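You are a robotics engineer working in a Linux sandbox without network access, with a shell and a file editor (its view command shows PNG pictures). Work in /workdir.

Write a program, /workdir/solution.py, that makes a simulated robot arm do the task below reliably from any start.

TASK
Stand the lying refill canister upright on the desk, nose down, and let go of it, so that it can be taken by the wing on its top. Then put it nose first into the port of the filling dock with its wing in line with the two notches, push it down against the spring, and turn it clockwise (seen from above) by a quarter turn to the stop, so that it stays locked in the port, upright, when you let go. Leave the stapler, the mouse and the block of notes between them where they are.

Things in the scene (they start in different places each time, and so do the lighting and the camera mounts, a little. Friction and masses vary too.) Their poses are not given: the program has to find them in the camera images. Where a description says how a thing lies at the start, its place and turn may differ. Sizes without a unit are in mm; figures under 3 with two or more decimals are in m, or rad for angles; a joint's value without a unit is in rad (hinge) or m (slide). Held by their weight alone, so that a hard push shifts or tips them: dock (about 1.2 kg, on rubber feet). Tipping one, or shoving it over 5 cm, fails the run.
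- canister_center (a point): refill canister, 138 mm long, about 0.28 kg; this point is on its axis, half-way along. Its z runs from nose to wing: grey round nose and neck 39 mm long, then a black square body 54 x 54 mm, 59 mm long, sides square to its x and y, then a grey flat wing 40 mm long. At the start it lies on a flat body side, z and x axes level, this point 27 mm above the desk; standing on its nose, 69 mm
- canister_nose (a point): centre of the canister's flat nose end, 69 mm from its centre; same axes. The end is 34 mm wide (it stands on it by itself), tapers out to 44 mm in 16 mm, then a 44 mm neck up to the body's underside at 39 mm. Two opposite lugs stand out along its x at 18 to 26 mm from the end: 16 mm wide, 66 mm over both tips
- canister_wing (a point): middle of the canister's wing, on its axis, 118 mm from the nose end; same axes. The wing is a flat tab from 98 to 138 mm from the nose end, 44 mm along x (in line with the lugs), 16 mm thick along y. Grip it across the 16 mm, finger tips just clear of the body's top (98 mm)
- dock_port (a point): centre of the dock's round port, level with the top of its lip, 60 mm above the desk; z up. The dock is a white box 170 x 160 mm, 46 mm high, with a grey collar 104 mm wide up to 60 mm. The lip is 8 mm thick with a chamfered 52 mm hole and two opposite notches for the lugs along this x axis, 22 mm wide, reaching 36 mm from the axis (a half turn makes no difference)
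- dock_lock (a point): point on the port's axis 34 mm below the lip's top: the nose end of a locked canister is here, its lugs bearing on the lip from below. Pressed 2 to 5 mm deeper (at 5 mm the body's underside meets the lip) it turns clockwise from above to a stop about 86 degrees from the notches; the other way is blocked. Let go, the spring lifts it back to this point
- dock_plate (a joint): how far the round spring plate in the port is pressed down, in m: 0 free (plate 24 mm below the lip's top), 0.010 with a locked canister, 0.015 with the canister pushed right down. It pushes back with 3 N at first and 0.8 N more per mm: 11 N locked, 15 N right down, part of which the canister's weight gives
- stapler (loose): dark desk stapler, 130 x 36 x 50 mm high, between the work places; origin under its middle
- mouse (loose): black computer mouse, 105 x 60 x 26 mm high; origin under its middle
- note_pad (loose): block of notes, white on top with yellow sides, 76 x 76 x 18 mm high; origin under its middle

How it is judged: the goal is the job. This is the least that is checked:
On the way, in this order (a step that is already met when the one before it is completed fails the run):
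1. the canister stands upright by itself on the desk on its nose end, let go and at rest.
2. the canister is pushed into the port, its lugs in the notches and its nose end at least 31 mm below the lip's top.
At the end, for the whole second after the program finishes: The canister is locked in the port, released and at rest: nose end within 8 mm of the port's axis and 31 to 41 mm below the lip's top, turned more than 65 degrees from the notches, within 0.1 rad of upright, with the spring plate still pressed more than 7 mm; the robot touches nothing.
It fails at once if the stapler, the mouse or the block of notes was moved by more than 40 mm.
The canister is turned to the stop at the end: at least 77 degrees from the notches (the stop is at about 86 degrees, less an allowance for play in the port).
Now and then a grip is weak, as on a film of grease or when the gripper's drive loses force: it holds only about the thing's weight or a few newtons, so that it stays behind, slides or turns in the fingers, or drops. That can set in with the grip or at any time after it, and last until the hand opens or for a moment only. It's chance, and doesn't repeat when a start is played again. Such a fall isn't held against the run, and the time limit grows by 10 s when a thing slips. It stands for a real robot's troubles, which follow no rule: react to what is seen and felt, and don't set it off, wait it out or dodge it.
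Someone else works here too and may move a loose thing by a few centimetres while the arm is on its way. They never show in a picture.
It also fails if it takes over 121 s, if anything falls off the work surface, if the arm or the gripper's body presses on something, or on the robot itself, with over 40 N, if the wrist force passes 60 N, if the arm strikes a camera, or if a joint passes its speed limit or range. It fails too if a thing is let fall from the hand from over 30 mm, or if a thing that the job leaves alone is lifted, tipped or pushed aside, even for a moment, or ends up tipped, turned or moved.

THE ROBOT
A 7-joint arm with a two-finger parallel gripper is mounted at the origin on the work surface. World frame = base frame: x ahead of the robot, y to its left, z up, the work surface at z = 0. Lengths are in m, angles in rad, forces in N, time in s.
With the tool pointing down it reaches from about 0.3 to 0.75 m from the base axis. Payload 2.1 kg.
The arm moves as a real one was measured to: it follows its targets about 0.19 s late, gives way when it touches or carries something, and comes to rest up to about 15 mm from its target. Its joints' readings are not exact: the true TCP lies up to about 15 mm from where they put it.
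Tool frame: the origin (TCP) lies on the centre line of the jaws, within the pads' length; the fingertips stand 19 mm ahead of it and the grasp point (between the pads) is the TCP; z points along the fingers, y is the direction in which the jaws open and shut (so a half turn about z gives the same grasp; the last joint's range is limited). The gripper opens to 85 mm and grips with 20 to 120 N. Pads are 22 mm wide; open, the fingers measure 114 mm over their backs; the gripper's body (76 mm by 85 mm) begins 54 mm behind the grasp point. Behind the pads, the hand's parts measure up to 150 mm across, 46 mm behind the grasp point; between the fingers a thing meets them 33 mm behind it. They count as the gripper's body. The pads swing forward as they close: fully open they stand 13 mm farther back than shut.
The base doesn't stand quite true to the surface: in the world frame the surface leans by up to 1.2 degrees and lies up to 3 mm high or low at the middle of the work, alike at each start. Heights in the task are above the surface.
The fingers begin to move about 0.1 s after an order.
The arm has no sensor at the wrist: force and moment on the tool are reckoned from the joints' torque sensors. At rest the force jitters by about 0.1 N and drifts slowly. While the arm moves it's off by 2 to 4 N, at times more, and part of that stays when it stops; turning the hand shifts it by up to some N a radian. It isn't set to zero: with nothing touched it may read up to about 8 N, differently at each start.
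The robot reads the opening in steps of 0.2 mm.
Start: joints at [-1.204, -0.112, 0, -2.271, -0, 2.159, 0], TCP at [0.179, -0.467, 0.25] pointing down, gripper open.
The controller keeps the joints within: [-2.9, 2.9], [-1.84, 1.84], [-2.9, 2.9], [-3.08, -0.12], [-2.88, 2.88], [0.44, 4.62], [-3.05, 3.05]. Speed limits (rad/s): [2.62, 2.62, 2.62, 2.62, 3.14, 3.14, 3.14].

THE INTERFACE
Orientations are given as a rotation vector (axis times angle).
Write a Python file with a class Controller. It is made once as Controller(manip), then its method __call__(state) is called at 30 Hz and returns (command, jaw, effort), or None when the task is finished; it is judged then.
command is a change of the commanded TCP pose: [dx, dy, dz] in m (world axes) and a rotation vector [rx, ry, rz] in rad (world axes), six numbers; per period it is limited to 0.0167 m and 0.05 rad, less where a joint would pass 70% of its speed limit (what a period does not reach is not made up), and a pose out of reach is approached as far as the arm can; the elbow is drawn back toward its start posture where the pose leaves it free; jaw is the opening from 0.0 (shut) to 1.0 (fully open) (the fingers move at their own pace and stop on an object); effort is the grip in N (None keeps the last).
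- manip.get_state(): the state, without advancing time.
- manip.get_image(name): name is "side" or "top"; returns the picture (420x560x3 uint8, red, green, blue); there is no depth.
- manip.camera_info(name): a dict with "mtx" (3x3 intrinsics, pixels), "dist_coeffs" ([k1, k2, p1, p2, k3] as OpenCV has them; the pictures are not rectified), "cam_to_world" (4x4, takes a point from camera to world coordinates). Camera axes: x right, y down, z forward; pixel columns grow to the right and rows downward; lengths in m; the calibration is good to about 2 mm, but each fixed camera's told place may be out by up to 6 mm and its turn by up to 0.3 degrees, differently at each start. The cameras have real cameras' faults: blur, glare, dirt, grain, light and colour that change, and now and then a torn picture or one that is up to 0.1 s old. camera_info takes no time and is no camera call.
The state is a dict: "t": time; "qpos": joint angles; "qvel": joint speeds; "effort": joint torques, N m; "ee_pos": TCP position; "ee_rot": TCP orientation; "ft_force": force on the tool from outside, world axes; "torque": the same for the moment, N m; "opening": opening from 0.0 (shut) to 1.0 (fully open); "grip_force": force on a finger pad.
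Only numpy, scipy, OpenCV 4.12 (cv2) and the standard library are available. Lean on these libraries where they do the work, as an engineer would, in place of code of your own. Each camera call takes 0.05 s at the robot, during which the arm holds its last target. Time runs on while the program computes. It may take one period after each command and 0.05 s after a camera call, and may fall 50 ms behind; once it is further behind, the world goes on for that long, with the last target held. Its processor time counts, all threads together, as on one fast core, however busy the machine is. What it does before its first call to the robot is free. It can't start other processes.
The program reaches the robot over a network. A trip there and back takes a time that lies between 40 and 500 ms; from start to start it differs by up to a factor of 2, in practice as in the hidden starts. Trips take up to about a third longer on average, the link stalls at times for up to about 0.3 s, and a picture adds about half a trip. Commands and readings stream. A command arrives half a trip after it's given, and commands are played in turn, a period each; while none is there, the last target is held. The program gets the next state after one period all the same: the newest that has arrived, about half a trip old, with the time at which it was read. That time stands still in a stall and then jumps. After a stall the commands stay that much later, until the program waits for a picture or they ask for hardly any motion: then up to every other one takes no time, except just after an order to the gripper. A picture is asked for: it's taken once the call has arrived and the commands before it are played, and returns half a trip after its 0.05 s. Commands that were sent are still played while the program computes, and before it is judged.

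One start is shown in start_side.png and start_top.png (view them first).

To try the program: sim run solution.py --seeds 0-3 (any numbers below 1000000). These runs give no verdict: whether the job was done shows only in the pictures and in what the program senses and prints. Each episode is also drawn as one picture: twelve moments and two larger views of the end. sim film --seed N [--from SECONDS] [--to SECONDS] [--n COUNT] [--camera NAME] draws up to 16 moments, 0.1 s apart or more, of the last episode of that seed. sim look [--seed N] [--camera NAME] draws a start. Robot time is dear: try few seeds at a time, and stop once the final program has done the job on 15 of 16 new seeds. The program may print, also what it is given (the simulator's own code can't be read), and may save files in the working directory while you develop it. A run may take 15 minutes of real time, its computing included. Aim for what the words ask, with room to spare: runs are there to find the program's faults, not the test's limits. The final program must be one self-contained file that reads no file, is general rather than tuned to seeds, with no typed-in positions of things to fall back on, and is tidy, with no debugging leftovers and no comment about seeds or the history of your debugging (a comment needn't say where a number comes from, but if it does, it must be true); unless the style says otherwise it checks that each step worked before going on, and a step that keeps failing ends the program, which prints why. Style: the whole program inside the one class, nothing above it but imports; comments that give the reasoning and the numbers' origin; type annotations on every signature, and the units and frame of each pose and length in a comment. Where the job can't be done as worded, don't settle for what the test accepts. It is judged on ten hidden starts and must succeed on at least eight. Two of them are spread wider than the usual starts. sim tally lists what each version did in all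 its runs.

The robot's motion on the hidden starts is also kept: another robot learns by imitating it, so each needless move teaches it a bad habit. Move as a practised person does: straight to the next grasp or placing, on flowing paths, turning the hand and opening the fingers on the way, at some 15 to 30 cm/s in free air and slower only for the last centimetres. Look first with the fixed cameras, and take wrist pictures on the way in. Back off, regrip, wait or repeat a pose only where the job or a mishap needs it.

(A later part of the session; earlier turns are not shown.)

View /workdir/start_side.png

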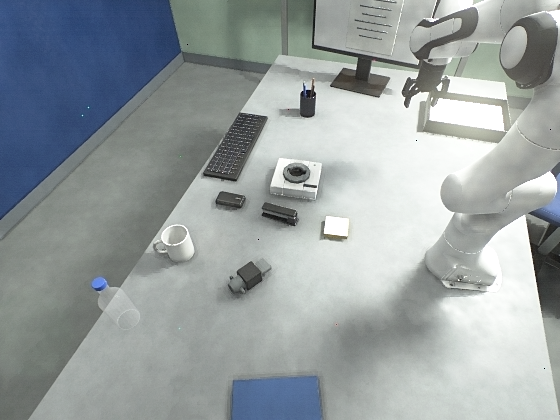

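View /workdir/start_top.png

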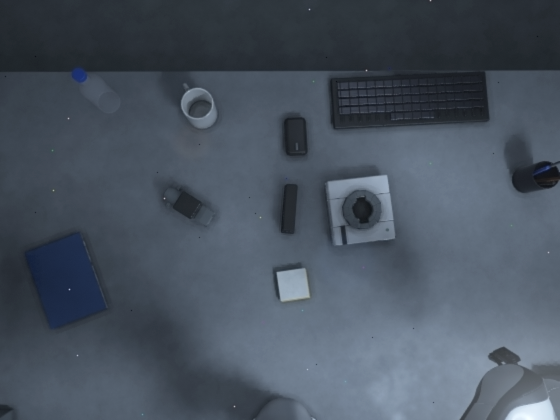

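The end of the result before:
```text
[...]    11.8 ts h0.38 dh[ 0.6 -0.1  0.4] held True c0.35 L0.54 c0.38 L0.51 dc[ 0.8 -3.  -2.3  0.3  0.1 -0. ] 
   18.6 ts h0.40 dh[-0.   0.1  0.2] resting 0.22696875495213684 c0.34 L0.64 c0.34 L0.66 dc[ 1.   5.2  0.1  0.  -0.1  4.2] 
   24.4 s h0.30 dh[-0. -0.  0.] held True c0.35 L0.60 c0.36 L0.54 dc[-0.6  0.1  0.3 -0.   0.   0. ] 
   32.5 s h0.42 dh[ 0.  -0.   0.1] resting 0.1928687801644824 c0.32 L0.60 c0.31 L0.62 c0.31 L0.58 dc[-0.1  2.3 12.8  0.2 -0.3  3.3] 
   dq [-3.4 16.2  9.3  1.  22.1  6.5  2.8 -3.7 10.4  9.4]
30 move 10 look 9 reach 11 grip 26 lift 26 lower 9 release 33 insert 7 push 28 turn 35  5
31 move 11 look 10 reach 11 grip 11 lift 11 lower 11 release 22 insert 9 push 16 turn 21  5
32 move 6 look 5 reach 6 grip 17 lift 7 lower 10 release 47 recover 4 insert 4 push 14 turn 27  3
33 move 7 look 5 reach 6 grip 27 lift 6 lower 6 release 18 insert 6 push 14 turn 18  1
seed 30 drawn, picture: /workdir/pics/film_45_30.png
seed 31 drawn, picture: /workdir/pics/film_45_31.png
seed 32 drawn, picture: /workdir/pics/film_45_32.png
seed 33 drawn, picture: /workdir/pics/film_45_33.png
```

```bash
cd /workdir && python3 show.py 33 5 25 31 | cut -c1-190 | grep -v _f;  python3 show.py 32 5 13 24 | cut -c1-190 | grep -v _f | grep -v take_wing;  python3 show.py 32 5 29 33 | cut -c1-190 | grep -v _f; python3 show.py 30 5 26 31 | cut -c1-190 | grep -v _f
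```

```text
delay 18
25.15 insert                 z178 err [-3.5  1.3 17.5 -0.2  1.4  0.2] trim [ 3.7 -1.   8.9  0.3 -1.6 -0.3] F [-1.2  0.7  0.9] Tz-0.03 gap14.8 g79 d-15.6 o6.9 a-0.2
25.32 insert                 z176 err [ 0.7 -0.3 20.3 -0.2  0.3 -0.1] trim [ 3.  -0.6  8.9  0.3 -1.4 -0.2] F [-1.7  0.6  0.6] Tz-0.07 gap14.8 g79 d-16.3 o0.5 a0.1
25.35 insert/push            z174 err [ 1.1 -0.6 21.6 -0.2  0.2 -0.2] trim [ 2.8 -0.4  8.9  0.4 -1.4 -0.1] F [-1.7  0.5  0.7] Tz-0.09 gap14.8 g79 d-16.1 o0.9 a0.2
25.57 insert/push            z171 err [ 1.  -1.1 17.9 -0.2 -0.  -0.3] trim [ 2.7 -0.1  8.9  0.4 -1.5 -0. ] F [-0.4 -0.7  0.8] Tz-0.01 gap14.8 g79 d-8.9 o1.7 a0.3
25.72 insert/push            z163 err [ 0.3 -0.5 19.7 -0.   0.2 -0.3] trim [ 2.9 -0.1  8.9  0.4 -1.6  0. ] F [ 0.3 -1.4  0.2] Tz0.01 gap14.8 g79 d-3.2 o0.5 a0.3
25.89 insert/push            z156 err [ 0.4  0.1 24.5  0.1  0.2 -0.3] trim [ 2.8 -0.4  8.9  0.4 -1.7  0. ] F [ 0.3 -1.4  0.4] Tz0.00 gap14.8 g79 d-0.5 o0.4 a0.3
26.06 insert/push            z148 err [ 0.4  0.4 29.4  0.1  0.1 -0.3] trim [ 2.5 -0.5  8.9  0.3 -1.6  0.1] F [ 0.6 -1.4  0.6] Tz0.04 gap14.8 g79 d2.1 o0.7 a0.3
26.25 insert/push            z141 err [ 0.4  0.4 30.3  0.1 -0.1 -0.3] trim [ 2.2 -0.5  8.9  0.4 -1.6  0.1] F [ 1.3 -1.8  1.4] Tz0.08 gap14.8 g79 d8.7 o0.8 a0.3
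26.36 insert/push            z133 err [ 0.1  0.3 33.6  0.1 -0.  -0.3] trim [ 2.3 -0.5  8.9  0.4 -1.6  0.2] F [ 0.1 -1.1  1.9] Tz0.01 gap14.8 g79 d12.9 o0.5 a0.3
26.57 insert/push            z126 err [ 0.   0.2 32.7  0.  -0.1 -0.2] trim [ 2.3 -0.5  8.9  0.4 -1.6  0.2] F [-0.2 -1.2  2.1] Tz0.02 gap14.8 g79 d21.3 o0.4 a0.2
26.75 insert/push            z118 err [ 0.2  0.2 34.9  0.1 -0.1 -0.2] trim [ 2.3 -0.5  8.9  0.4 -1.6  0.2] F [-0.7  0.   6.8] Tz0.02 gap14.8 g79 d26.6 o0.7 a0.2
26.92 insert/push            z111 err [ 1.  -0.  41.1  0.  -0.4 -0.1] trim [ 2.3 -0.5  8.9  0.4 -1.6  0.2] F [-1.1 -0.1  8.5] Tz-0.00 gap14.8 g80 d27.9 o2.1 a0.1
27.07 insert/push            z106 err [ 1.7 -0.2 42.7 -0.  -0.7 -0.1] trim [ 2.3 -0.5  8.9  0.4 -1.6  0.2] F [-1.   0.1 10.9] Tz0.01 gap14.8 g80 d31.1 o3.4 a0.1
27.24 insert/push            z105 err [ 3.1 -0.4 40.2 -0.2 -1.  -0.1] trim [ 2.3 -0.5  8.9  0.4 -1.6  0.2] F [-1.5  0.7 12.2] Tz-0.01 gap14.8 g82 d34.4 o5.6 a0.1
27.38 turn                   z105 err [ 4.5 -0.7 38.  -0.3 -1.2 -0. ] trim [ 1.8 -0.4  8.9  0.4 -1.4  0.2] F [-1.7  0.1 14. ] Tz-0.03 gap14.8 g84 d37.1 o7.7 a0.0
27.52 turn                   z105 err [ 5.9 -1.  35.1 -0.4 -1.5  1.9] trim [-0.6 -0.   8.9  0.5 -0.8  0.2] F [-2.   0.7 15.6] Tz-0.04 gap14.8 g87 d40.0 o9.7 a-0.0
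27.67 turn                   z105 err [ 6.8 -1.3 33.7 -0.4 -1.7  7.3] trim [-2.5  0.3  8.9  0.6 -0.4  0.2] F [-1.8  0.4 16.4] Tz-0.03 gap14.8 g91 d41.4 o11.1 a-0.0
27.67 turn                   z105 err [ 6.8 -1.3 33.7 -0.5 -1.8 15.8] trim [-3.5  0.5  8.9  0.7 -0.2  0.2] F [-1.8  0.4 16.4] Tz-0.03 gap14.8 g91 d41.4 o11.1 a-0.0
28.05 turn                   z105 err [ 6.7 -1.7 33.3 -0.4 -1.9 26.7] trim [-4.2  0.7  8.9  0.7  0.   0.2] F [-1.7  1.3 17. ] Tz-0.05 gap14.8 g92 d41.7 o11.3 a0.1
28.19 turn                   z105 err [ 6.6 -1.8 33.3 -0.5 -2.  38.8] trim [-5.1  1.   8.9  0.7  0.3  0.2] F [-1.9  1.5 16.5] Tz-0.01 gap14.8 g92 d41.7 o11.2 a0.5
28.37 turn                   z105 err [ 6.3 -2.  33.2 -0.5 -2.  47.8] trim [-6.4  1.4  8.9  0.8  0.6  0.2] F [-0.3  1.2 16.9] Tz0.06 gap14.8 g93 d41.9 o11.0 a4.6
28.55 turn                   z105 err [ 5.7 -2.3 32.9 -0.6 -1.9 52. ] trim [-7.7  1.8  8.9  0.9  1.   0.2] F [-1.2  0.3 15.3] Tz0.05 gap14.8 g94 d42.1 o10.5 a12.9
28.68 turn                   z105 err [ 5.1 -3.2 32.9 -0.6 -1.8 54.9] trim [-8.6  2.5  8.9  1.   1.2  0.2] F [-0.2  0.9 15.5] Tz0.04 gap14.8 g94 d42.1 o10.3 a21.0
28.80 turn                   z105 err [ 4.4 -4.1 32.6 -0.7 -1.7 55.4] trim [-9.2  3.4  8.9  1.1  1.5  0.2] F [-1.1  1.4 14.2] Tz0.02 gap14.8 g95 d42.4 o10.1 a29.1
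29.02 turn                   z105 err [ 3.1 -5.1 32.2 -0.7 -1.4 43.9] trim [-9.6  4.7  8.9  1.2  1.6  0.2] F [-0.5  2.  16.3] Tz0.05 gap14.8 g97 d42.8 o9.4 a46.0
29.22 turn                   z105 err [ 1.3 -5.2 30.9 -0.6 -1.  31.3] trim [-9.6  5.7  8.9  1.3  1.8  0.2] F [ 0.2  2.6 15.8] Tz-0.03 gap14.8 g100 d44.1 o7.7 a60.4
29.37 turn                   z105 err [ 0.6 -3.7 29.5 -0.4 -0.7 21.6] trim [-9.6  6.1  8.9  1.3  1.8  0.2] F [ 1.   2.3 15.4] Tz-0.00 gap14.8 g102 d45.5 o5.5 a70.5
29.52 turn                   z105 err [ 0.2 -2.8 29.1 -0.4 -0.4 13.7] trim [-9.7  6.2  8.9  1.3  1.9  0.2] F [-0.7  0.8 16.1] Tz0.12 gap14.8 g104 d46.0 o4.2 a78.9
29.55 turn                   z105 err [-0.2 -2.6 29.  -0.3 -0.3 12.6] trim [-9.6  6.7  8.9  1.3  1.9  0.2] F [-0.3  0.7 17.1] Tz0.16 gap14.8 g104 d46.1 o3.6 a80.4
29.78 turn/release           z108 err [-2.2 -1.9 25.6 -0.1  0.2  5.2] trim [-9.5  6.8  8.9  1.3  1.9  0.2] F [-0.9  0.7 18.1] Tz0.62 gap14.8 g106 d46.8 o2.2 a87.5
29.95 turn/release           z121 err [-1.3 -1.  11.6 -0.1  0.1  2. ] trim [-9.5  6.8  8.9  1.3  1.9  0.2] F [-0.6  0.5 17.9] Tz0.90 gap14.8 g107 d46.8 o2.1 a88.3
30.11 turn/release           z135 err [-0.2  0.1 -2.3 -0.   0.  -0.7] trim [-9.5  6.8  8.9  1.3  1.9  0.2] F [-0.7 -0.2 18.2] Tz1.01 gap14.8 g107 d46.8 o2.0 a88.7
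30.18 turn/release/hold      z138 err [ 0.   0.3 -5.   0.   0.  -1.3] trim [-9.5  6.8  8.9  1.3  1.9  0.2] F [-1.  -0.7 18.1] Tz1.04 gap14.8 g108 d46.8 o1.9 a88.8
30.34 turn/release/hold      z138 err [ 0.1  0.5 -5.   0.1  0.  -1.7] trim [-9.5  6.8  8.9  1.3  1.9  0.2] F [-0.  -1.7 17.4] Tz0.99 gap14.8 g108 d46.8 o1.9 a88.8
30.50 turn/release/hold      z138 err [ 0.3  1.2 -4.6  0.2 -0.  -1.7] trim [-9.5  6.8  8.9  1.3  1.9  0.2] F [ 1.3 -1.9 10.3] Tz0.73 gap14.8 g103 d46.8 o1.9 a88.8
30.68 turn/release/hold      z138 err [ 0.9  2.2 -1.4  0.4  0.2 -1.1] trim [-9.5  6.8  8.9  1.3  1.9  0.2] F [ 1.6 -2.4  6.2] Tz0.40 gap14.8 g101 d46.8 o1.9 a88.8
30.81 check_lock/move        z138 err [-1.1  4.  -0.1  0.8  0.7 -0.7] trim [-8.8  6.3  8.2  1.2  1.7  0.2] F [ 1.7 -1.3  2.1] Tz0.04 gap20.6 g0 d46.8 o1.9 a88.8
30.98 check_lock/move        z143 err [-3.   7.  -3.   1.3  1.1 -0.5] trim [-5.8  4.1  5.4  0.8  1.1  0.1] F [ 1.4 -1.2  1.6] Tz0.06 gap46.6 g0 d46.8 o1.9 a88.8
delay 15
13.17 tand_up/set_down/lower z84 err [-3.  -2.9  9.6 -0.2  1.7 -0.2] trim [ 3.4  3.8  7.1  0.1 -1.5  0.1] F [ 0.9 -1.  -0.5] Tz0.06 gap52.9 g85 
13.41 tand_up/set_down/lower z78 err [-3.5 -4.2 15.6 -0.3  1.4 -0.2] trim [ 3.2  4.   7.1  0.1 -1.5  0.1] F [ 0.8 -0.3 -0.8] Tz0.05 gap52.9 g85 
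13.56 tand_up/set_down/lower z73 err [-3.5 -4.6 20.2 -0.4  0.7 -0.1] trim [ 3.1  4.4  7.1  0.2 -1.5  0.2] F [ 0.2  0.1 -0.2] Tz0.02 gap52.9 g85 
13.73 tand_up/set_down/lower z67 err [-4.2 -5.3 21.4 -0.6  0.1 -0.2] trim [ 3.6  5.   7.1  0.4 -1.5  0.2] F [ 0.4  0.2 -0.3] Tz0.05 gap52.9 g85 
13.86 tand_up/set_down/lower z61 err [-4.2 -5.6 23.3 -0.8 -0.  -0.3] trim [ 4.6  6.1  7.1  0.5 -1.5  0.3] F [0.6 0.5 0.3] Tz0.09 gap52.9 g85 
14.04 tand_up/set_down/lower z56 err [-3.3 -4.6 23.3 -0.7 -0.  -0.4] trim [ 5.1  6.9  7.1  0.7 -1.5  0.4] F [ 0.8 -0.2  0.2] Tz0.07 gap52.9 g85 
14.23 tand_up/set_down/lower z50 err [-1.2 -3.1 25.7 -0.6 -0.3 -0.3] trim [ 5.2  7.1  7.1  0.7 -1.5  0.4] F [-0.6 -0.8  4.1] Tz-0.13 gap52.9 g86 
14.32 stand_up/release       z51 err [-0.1 -2.3 24.4 -0.5 -0.4 -0.2] trim [ 5.2  7.1  7.1  0.7 -1.5  0.4] F [-1.2 -2.   5.1] Tz-0.25 gap52.9 g86 
14.46 stand_up/release       z64 err [ 1.5 -0.2 12.1 -0.3 -0.5 -0. ] trim [ 5.2  7.1  7.1  0.7 -1.5  0.4] F [-2.1 -2.4  7.5] Tz-0.38 gap52.9 g86 
14.62 stand_up/release       z76 err [ 3.1  1.8 -0.1  0.  -0.6  0.2] trim [ 5.2  7.1  7.1  0.7 -1.5  0.4] F [-2.7 -1.7 10.3] Tz-0.44 gap52.9 g86 
14.65 stand_up/release/hold  z76 err [ 3.3  2.  -0.1  0.  -0.6  0.2] trim [ 5.2  7.1  7.1  0.7 -1.5  0.4] F [-2.8 -1.9 11. ] Tz-0.46 gap52.9 g86 
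14.84 stand_up/release/hold  z76 err [ 4.   2.5  0.  -0.1 -0.9  0.3] trim [ 5.2  7.1  7.1  0.7 -1.5  0.4] F [-1.2 -1.5  5.7] Tz-0.25 gap52.9 g86 
15.02 stand_up/release/hold  z76 err [ 4.4  2.6  0.3 -0.1 -1.   0.4] trim [ 5.2  7.1  7.1  0.7 -1.5  0.4] F [ 0.5 -0.5 -0.6] Tz0.03 gap52.9 g86 
17.22 g/look_again/look/hold z164 err [-1.8 -3.2 15.7 -9.9 -2.7 17.3] trim [ 0.  0.  0.  0. -0.  0.] F [ 0.2 -1.7  2.5] Tz0.13 gap85.0 g0 
17.38 g/look_again/look/hold z164 err [ 3.  -4.8 13.4 -5.  -1.2  8.5] trim [ 0.  0.  0.  0. -0.  0.] F [-0.  -2.7  3.4] Tz0.20 gap85.0 g0 
20.44 carry/lift             z122 err [-1.9 -0.5 -2.1  0.1  0.3 -1. ] trim [-0.8  3.1 -1.7  1.1 -0.1 -0.4] F [-0.4 -1.6  3.6] Tz0.09 gap15.1 g78 
20.52 carry/lift             z131 err [ -1.9  -0.5 -11.    0.1   0.3  -1. ] trim [-0.5  2.1  0.3  0.7 -0.1 -0.3] F [-0.7 -1.7  4.6] Tz0.08 gap15.1 g78 
20.79 carry/lift             z165 err [ -2.3   3.  -44.7   0.3   0.3  -1. ] trim [-0.3  1.4  1.7  0.5 -0.1 -0.2] F [-0.5 -1.7  3.5] Tz0.06 gap15.8 g11 
20.82 carry/lift/lower       z165 err [ -2.3   3.  -44.7   0.3   0.4  -1.1] trim [-0.2  1.7  1.7  0.5 -0.1 -0.1] F [-0.5 -1.6  3.5] Tz0.06 gap15.8 g11 
20.98 carry/lift/lower       z166 err [ -2.1   2.1 -45.5   0.4   0.4  -1.1] trim [ 0.3  2.6  1.7  0.6 -0.3  0.2] F [-0.5 -1.8  3.6] Tz0.09 gap15.8 g11 
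21.13 carry/lift/lower       z159 err [ -1.6   1.  -39.    0.4   0.4  -1.1] trim [ 0.6  2.7  1.7  0.5 -0.4  0.5] F [-1.  -1.9  2.2] Tz0.05 gap15.8 g11 
21.31 carry/lift/lower       z149 err [  0.3   2.8 -21.5   0.7   0.1  -1. ] trim [ 0.3  1.2  1.7  0.3 -0.3  0.6] F [-0.   0.  -3.2] Tz0.03 gap14.8 g82 
21.48 carry/lift/lower       z139 err [ 2.9  3.   9.9  0.9 -0.1 -0.8] trim [-0.4 -0.6  1.7  0.1 -0.3  0.8] F [ 0.7 -1.  -2.3] Tz0.13 gap14.8 g82 
21.66 carry/lift/lower       z129 err [ 3.9  3.3 30.5  1.2 -0.5 -0.6] trim [-1.5 -0.9  1.7 -0.2 -0.1  1. ] F [ 0.9 -0.7 -0.7] Tz0.12 gap14.8 g82 
21.82 carry/lift/lower       z119 err [ 1.8  3.6 37.3  1.  -0.2 -0.3] trim [-1.7 -1.3  1.7 -0.4 -0.   1. ] F [ 0.4 -1.  -0.1] Tz0.14 gap14.8 g82 
21.98 carry/lift/lower       z109 err [-1.5  1.1 38.5  0.3  0.4 -0.1] trim [-0.8 -1.9  1.7 -0.4 -0.2  0.9] F [ 1.  -0.1 -0.2] Tz0.10 gap14.8 g82 
22.14 carry/lift/lower       z101 err [-3.8 -2.1 37.1 -0.3  1.  -0. ] trim [ 0.2 -1.2  1.7 -0.3 -0.6  1. ] F [ 0.5 -0.9  0. ] Tz0.11 gap14.8 g82 
22.32 carry/lift/lower       z97 err [-5.2 -3.1 29.1 -0.7  1.2  0.2] trim [ 1.2 -0.   1.7 -0.1 -0.8  0.9] F [-0.6 -1.6 -0.6] Tz0.13 gap14.8 g82 
22.45 carry/lift/release     z100 err [-4.1 -2.3 22.7 -0.6  0.9  0.2] trim [ 1.9  0.3  1.7 -0.  -1.   0.9] F [-2.  -2.8  8.5] Tz0.19 gap14.8 g83 
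22.61 carry/lift/release     z112 err [-1.7 -1.  10.  -0.2  0.4  0.1] trim [ 1.9  0.3  1.7 -0.  -1.   0.9] F [-3.5 -3.7 12.8] Tz0.20 gap14.8 g84 
22.78 arry/lift/release/hold z122 err [ 1.4  0.6 -0.3  0.2 -0.4  0.1] trim [ 1.9  0.3  1.7 -0.  -1.   0.9] F [-3.7 -4.4 15.5] Tz0.22 gap14.8 g84 
22.92 arry/lift/release/hold z122 err [ 2.4  1.2 -0.4  0.4 -0.7  0.1] trim [ 1.9  0.3  1.7 -0.  -1.   0.9] F [-3.5 -4.6 15.3] Tz0.26 gap14.8 g84 
23.10 arry/lift/release/hold z122 err [ 2.9  1.4 -0.3  0.5 -0.8  0.1] trim [ 1.9  0.3  1.7 -0.  -1.   0.9] F [-2.8 -3.8 12.2] Tz0.22 gap14.8 g84 
23.28 arry/lift/release/hold z122 err [ 2.9  1.5 -0.1  0.4 -0.8  0.2] trim [ 1.9  0.3  1.7 -0.  -1.   0.9] F [-1.2 -2.9  4.7] Tz0.23 gap14.8 g83 
23.38 recover/hold           z122 err [ 2.8  1.5 -0.2  0.4 -0.8  0.3] trim [ 1.9  0.3  1.7 -0.  -1.   0.9] F [ 0.3 -1.7  2.5] Tz0.18 gap22.1 g0 
23.56 recover/hold           z122 err [ 2.8  1.6 -0.2  0.4 -0.8  0.4] trim [ 1.9  0.3  1.7 -0.  -1.   0.9] F [ 0.3 -1.6  2.6] Tz0.17 gap49.3 g0 
23.73 recover/hold           z122 err [ 2.8  1.6 -0.2  0.4 -0.8  0.4] trim [ 1.9  0.3  1.7 -0.  -1.   0.9] F [ 0.3 -1.6  2.5] Tz0.20 gap73.1 g0 
23.88 recover/hold           z122 err [ 2.8  1.5 -0.2  0.4 -0.8  0.4] trim [ 1.9  0.3  1.7 -0.  -1.   0.9] F [ 0.3 -1.7  2.4] Tz0.19 gap85.0 g0 
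23.99 recover/move           z122 err [ 0.  0. -0.  0.  0.  0.] trim [-0.8 -1.1  1.7 -0.4 -0.1  0.4] F [ 0.4 -1.8  2.4] Tz0.21 gap85.0 g0 
delay 15
29.02 take_wing/reach        z122 err [ 0.6 -0.3 24.1  0.2 -0.1  0.3] trim [ 1.6  0.1 -1.   0.1 -0.9  0.9] F [-0.2 -0.7  4.5] Tz0.04 gap48.1 g0 
29.18 take_wing/reach        z122 err [-0.1 -1.2  9.3  0.  -0.   0.3] trim [ 1.6  0.3 -1.2  0.1 -0.9  0.8] F [-0.8 -1.3  4.2] Tz0.05 gap48.1 g0 
29.22 take_wing/grip/hold    z122 err [-0.2 -1.3  7.6 -0.  -0.   0.3] trim [ 1.6  0.3 -1.2  0.1 -0.9  0.8] F [-0.3 -0.8  4.2] Tz0.04 gap48.1 g0 
29.34 take_wing/grip/hold    z122 err [ 0.  -1.2  4.1 -0.   0.   0.3] trim [ 1.6  0.3 -1.2  0.1 -0.9  0.8] F [-0.7 -0.8  4.8] Tz0.03 gap48.1 g0 
29.49 take_wing/grip/hold    z122 err [ 0.  -1.2  2.3 -0.1  0.   0.3] trim [ 1.6  0.3 -1.2  0.1 -0.9  0.8] F [-0.6 -0.7  4.8] Tz0.01 gap48.1 g0 
29.68 take_wing/grip/hold    z122 err [ 0.  -1.1  1.9 -0.1  0.1  0.3] trim [ 1.6  0.3 -1.2  0.1 -0.9  0.8] F [-0.2 -0.5  5.2] Tz0.03 gap48.1 g0 
29.87 take_wing/grip/hold    z122 err [-0.1 -0.9  1.9 -0.1  0.1  0.3] trim [ 1.6  0.3 -1.2  0.1 -0.9  0.8] F [-0.1 -0.6  5.2] Tz0.04 gap34.7 g0 
30.06 take_wing/grip/hold    z122 err [ 0.1 -0.7  2.  -0.  -0.   0.3] trim [ 1.6  0.3 -1.2  0.1 -0.9  0.8] F [0.1 0.1 5.3] Tz0.00 gap14.8 g79 
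30.09 carry/lift             z123 err [ 0.1 -0.7  2.  -0.  -0.   0.3] trim [ 1.5  0.3 -0.8  0.1 -0.9  0.7] F [-0.5 -0.6  7.1] Tz0.01 gap14.8 g79 
30.22 carry/lift             z131 err [ 0.1 -0.6 -6.7 -0.  -0.   0.3] trim [ 1.   0.2  0.9  0.1 -0.6  0.5] F [-0.2 -0.6  6. ] Tz0.04 gap14.8 g79 
30.39 carry/lift/lower       z149 err [  0.    0.1 -24.7  -0.   -0.    0.3] trim [ 0.8  0.2  1.6  0.1 -0.5  0.4] F [ 0.  -0.2  5.4] Tz0.01 gap15.8 g11 
30.55 carry/lift/lower       z150 err [  0.   -0.2 -25.7  -0.   -0.    0.3] trim [ 1.1  0.6  1.6  0.1 -0.7  0.4] F [ 0.  -0.1  5.4] Tz0.02 gap15.8 g11 
30.69 carry/lift/lower       z143 err [  0.2  -0.4 -18.9  -0.   -0.    0.3] trim [ 1.1  0.7  1.6  0.1 -0.7  0.4] F [-0.4 -0.2  3.9] Tz0.01 gap15.8 g11 
30.84 carry/lift/lower       z134 err [ 1.9  0.9 -3.   0.2 -0.3  0.3] trim [ 0.4  0.1  1.6  0.  -0.5  0.2] F [ 0.1  0.2 -0.1] Tz-0.01 gap14.8 g82 
31.02 carry/lift/lower       z123 err [ 3.7  1.8 16.4  0.5 -0.7  0.3] trim [-0.7 -0.6  1.6 -0.1 -0.3  0.2] F [-0.9 -0.8 -0.4] Tz-0.01 gap14.8 g82 
31.22 carry/lift/lower       z113 err [ 3.4  1.8 26.7  0.5 -0.7  0.3] trim [-1.4 -1.   1.6 -0.3 -0.1  0.1] F [-0.6 -0.2  0.3] Tz-0.02 gap14.8 g82 
31.38 carry/lift/lower       z104 err [ 1.   0.2 30.8  0.2 -0.3  0.3] trim [-1.3 -0.8  1.6 -0.3 -0.1  0. ] F [0.4 0.9 1.2] Tz-0.03 gap14.8 g82 
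31.52 carry/lift/release     z102 err [-1.7 -1.7 24.3 -0.2  0.4  0.3] trim [-0.9 -0.4  1.6 -0.2 -0.2 -0. ] F [-7.1 -5.3 46.3] Tz-0.03 gap14.8 g91 
31.67 carry/lift/release     z114 err [-0.5 -0.7 12.3 -0.1  0.1  0.1] trim [-0.9 -0.4  1.6 -0.2 -0.2 -0. ] F [-0.6 -0.6  8.7] Tz0.03 gap14.8 g84 
31.83 carry/lift/release     z127 err [ 0.4  0.2 -0.   0.  -0.1 -0. ] trim [-0.9 -0.4  1.6 -0.2 -0.2 -0. ] F [-2.  -1.6 14.1] Tz0.04 gap14.8 g85 
31.87 arry/lift/release/hold z127 err [ 0.5  0.2 -0.   0.  -0.1 -0. ] trim [-0.9 -0.4  1.6 -0.2 -0.2 -0. ] F [-2.3 -1.8 15. ] Tz0.07 gap14.8 g85 
32.06 arry/lift/release/hold z127 err [ 0.5  0.3  0.   0.  -0.1 -0. ] trim [-0.9 -0.4  1.6 -0.2 -0.2 -0. ] F [-2.3 -2.  13.5] Tz0.08 gap14.8 g85 
32.21 arry/lift/release/hold z127 err [ 0.6  0.3  0.2  0.1 -0.1 -0. ] trim [-0.9 -0.4  1.6 -0.2 -0.2 -0. ] F [-1.6 -1.6  8. ] Tz0.07 gap14.8 g84 
32.34 recover/hold           z127 err [ 0.5  0.3  0.2  0.1 -0.1 -0. ] trim [-0.9 -0.4  1.6 -0.2 -0.2 -0. ] F [-0.3 -0.7  2.8] Tz0.05 gap19.4 g0 
32.52 recover/hold           z127 err [ 0.6  0.3  0.2  0.1 -0.1 -0. ] trim [-0.9 -0.4  1.6 -0.2 -0.2 -0. ] F [-0.2 -0.5  3. ] Tz0.03 gap46.6 g0 
32.69 recover/hold           z127 err [ 0.6  0.2  0.2  0.1 -0.1 -0. ] trim [-0.9 -0.4  1.6 -0.2 -0.2 -0. ] F [-0.5 -0.5  2.8] Tz0.02 gap70.7 g0 
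32.84 recover/hold           z127 err [ 0.6  0.2  0.2  0.1 -0.1 -0. ] trim [-0.9 -0.4  1.6 -0.2 -0.2 -0. ] F [-0.6 -0.5  2.7] Tz0.01 gap85.0 g0 
32.98 recover/move           z127 err [ 0.  0. -0.  0.  0.  0.] trim [-1.3 -0.6  1.4 -0.2 -0.1 -0. ] F [-0.6 -0.4  3.2] Tz-0.00 gap85.0 g0 
delay 18
26.12 insert/push            z171 err [-0.5  0.7 10.7  0.3  0.1 -0.2] trim [ 2.3  0.9  6.6 -0.2 -1.6 -0.6] F [-1.3 -4.9  1.9] Tz0.28 gap14.8 g79 d-1.2 o1.6 a0.2
26.27 insert/push            z165 err [-0.2  0.7 15.5  0.2  0.1 -0.2] trim [ 2.2  0.9  6.6 -0.2 -1.6 -0.6] F [-1.1 -5.   2.5] Tz0.26 gap14.8 g79 d0.5 o1.3 a0.2
26.38 insert/push            z157 err [-0.1  0.7 22.7  0.2  0.1 -0.2] trim [ 2.   0.7  6.6 -0.3 -1.6 -0.5] F [-1.  -5.1  2.6] Tz0.23 gap14.8 g79 d0.8 o1.1 a0.2
26.62 insert/push            z150 err [-0.2  0.1 28.3  0.   0.  -0.1] trim [ 2.   0.6  6.6 -0.3 -1.6 -0.5] F [-0.4 -4.3  2.5] Tz0.11 gap14.8 g79 d2.7 o0.4 a0.1
26.79 insert/push            z142 err [ 0.2 -0.1 32.7  0.  -0.1 -0.1] trim [ 2.1  0.7  6.6 -0.3 -1.6 -0.5] F [-0.6 -4.9  3.3] Tz0.15 gap14.8 g79 d5.7 o0.4 a0.1
26.94 insert/push            z136 err [ 0.3 -0.2 34.3 -0.  -0.2 -0.1] trim [ 2.   0.7  6.6 -0.3 -1.5 -0.5] F [-1.2 -4.9  3.5] Tz0.25 gap14.8 g79 d11.0 o0.8 a0.1
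27.04 insert/push            z129 err [ 0.  -0.3 36.1 -0.  -0.2 -0.1] trim [ 1.9  0.7  6.6 -0.3 -1.5 -0.5] F [-1.4 -4.   4.1] Tz0.21 gap14.8 g79 d15.6 o0.8 a0.1
27.18 insert/push            z123 err [-0.5  0.9 36.   0.  -0.2 -0.1] trim [ 1.9  0.7  6.6 -0.3 -1.5 -0.5] F [-1.2 -4.9  6.4] Tz0.17 gap14.8 g79 d21.5 o0.8 a0.1
27.43 insert/push            z116 err [ 0.1  1.  40.1  0.  -0.3 -0.1] trim [ 1.9  0.7  6.6 -0.3 -1.5 -0.5] F [-3.  -4.4  9.8] Tz0.29 gap14.8 g80 d24.9 o1.3 a0.1
27.61 insert/push            z108 err [ 0.3  1.2 43.7  0.1 -0.5 -0.1] trim [ 1.9  0.7  6.6 -0.3 -1.5 -0.5] F [-3.2 -4.8 12.9] Tz0.24 gap14.8 g80 d28.7 o2.0 a0.1
27.78 insert/push            z106 err [ 0.6  1.3 42.6  0.1 -0.6 -0.1] trim [ 1.9  0.7  6.6 -0.3 -1.5 -0.5] F [-4.1 -5.6 15.2] Tz0.32 gap14.8 g80 d32.0 o2.4 a0.1
27.95 insert/push            z105 err [ 0.7  1.3 40.8  0.1 -0.6 -0.1] trim [ 1.9  0.7  6.6 -0.3 -1.5 -0.5] F [-5.1 -5.7 17.8] Tz0.39 gap14.8 g81 d34.7 o2.7 a0.1
28.09 insert/push            z105 err [ 0.9  1.2 40.   0.1 -0.7 -0.1] trim [ 1.9  0.7  6.6 -0.3 -1.5 -0.5] F [-7.1 -7.  24.8] Tz0.39 gap14.8 g82 d36.2 o3.0 a0.1
28.21 turn                   z104 err [ 0.9  1.3 40.6  0.1 -0.8 -0.1] trim [ 1.8  0.5  6.6 -0.3 -1.4 -0.5] F [-7.7 -7.5 27.8] Tz0.36 gap14.8 g82 d36.3 o3.1 a0.1
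28.43 turn                   z104 err [ 0.9  1.2 40.6  0.1 -0.8  1.7] trim [ 1.4 -0.   6.6 -0.3 -1.1 -0.5] F [-8.1 -7.5 28.7] Tz0.34 gap14.8 g82 d36.3 o3.1 a0.1
28.61 turn                   z104 err [ 0.9  1.2 40.6  0.1 -0.9  7.2] trim [ 1.2 -0.3  6.6 -0.3 -0.9 -0.5] F [-8.3 -7.6 29.2] Tz0.37 gap14.8 g82 d36.4 o3.1 a0.1
28.77 turn                   z104 err [ 0.9  1.2 40.6  0.1 -1.  15.7] trim [ 1.1 -0.4  6.6 -0.3 -0.8 -0.5] F [-8.6 -7.8 29.8] Tz0.35 gap14.8 g83 d36.4 o3.1 a0.1
28.92 turn                   z104 err [ 0.9  1.2 40.6  0.1 -1.1 26.7] trim [ 1.  -0.6  6.6 -0.3 -0.7 -0.5] F [-8.8 -7.6 30. ] Tz0.39 gap14.8 g83 d36.4 o3.1 a0.1
29.08 turn                   z104 err [ 0.9  1.2 40.6  0.1 -1.2 37.8] trim [ 0.7 -0.9  6.6 -0.3 -0.5 -0.5] F [-7.2 -6.4 27.8] Tz0.44 gap14.8 g82 d36.4 o3.2 a1.5
29.28 turn                   z104 err [ 0.7  1.7 40.5  0.  -1.2 45.1] trim [ 0.6 -1.4  6.6 -0.3 -0.3 -0.5] F [-9.2 -5.8 28.4] Tz0.60 gap14.8 g82 d36.4 o3.1 a7.3
29.46 turn                   z104 err [ 0.5  2.2 40.6 -0.1 -1.2 48.9] trim [ 0.6 -2.   6.6 -0.2 -0.2 -0.5] F [-7.6 -4.8 27.1] Tz0.18 gap14.8 g82 d36.4 o3.3 a16.0
29.59 turn                   z104 err [ 0.8  2.1 40.6 -0.2 -1.2 51.4] trim [ 0.4 -2.5  6.6 -0.2 -0.  -0.5] F [-8.1 -5.3 26.2] Tz0.14 gap14.8 g82 d36.4 o3.5 a24.5
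29.71 turn                   z104 err [ 1.   2.2 40.6 -0.2 -1.2 51.7] trim [ 0.1 -2.8  6.6 -0.1  0.1 -0.5] F [-8.6 -4.4 27. ] Tz0.15 gap14.8 g82 d36.3 o3.9 a32.8
29.96 turn                   z104 err [ 1.7  2.4 40.5 -0.1 -1.2 38.1] trim [-0.3 -3.4  6.6 -0.   0.3 -0.5] F [-6.7 -5.8 24.8] Tz-0.56 gap14.8 g82 d36.5 o4.8 a51.8
30.11 turn                   z104 err [ 2.4  1.9 40.3  0.  -1.1 28.8] trim [-0.9 -3.8  6.6 -0.1  0.4 -0.5] F [-6.1 -3.5 23.1] Tz-0.49 gap14.8 g82 d36.6 o5.3 a62.9
30.27 turn                   z104 err [ 2.7  1.6 40.3  0.1 -0.9 18.4] trim [-1.5 -4.1  6.6 -0.1  0.5 -0.5] F [-5.1 -1.9 24. ] Tz-0.30 gap14.8 g82 d36.6 o5.4 a73.7
30.40 turn                   z104 err [ 2.7  1.6 40.3  0.2 -0.8 12.4] trim [-2.  -4.3  6.6 -0.1  0.6 -0.5] F [-9.3 -2.5 30.7] Tz0.06 gap14.8 g83 d36.6 o5.3 a80.2
30.57 turn/release           z107 err [ 0.7  1.8 37.4  0.1 -0.6  6.4] trim [-2.  -4.5  6.6 -0.1  0.7 -0.5] F [-9.  -3.3 30.8] Tz0.03 gap14.8 g83 d36.6 o3.8 a85.9
30.73 turn/release           z122 err [-0.3  1.2 22.2  0.1 -0.3  1.8] trim [-2.  -4.5  6.6 -0.1  0.7 -0.5] F [-7.7 -4.2 30.5] Tz0.31 gap14.8 g83 d36.6 o3.3 a88.2
30.82 turn/release           z137 err [-0.6  0.6  7.1  0.  -0.1 -0.8] trim [-2.  -4.5  6.6 -0.1  0.7 -0.5] F [-7.9 -4.5 30.7] Tz0.42 gap14.8 g84 d36.6 o3.3 a88.5
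31.00 turn/release/hold      z149 err [-0.8  0.1 -5.  -0.   0.1 -2.9] trim [-2.  -4.5  6.6 -0.1  0.7 -0.5] F [-7.6 -4.2 30.6] Tz0.58 gap14.8 g84 d36.6 o3.3 a88.8
```

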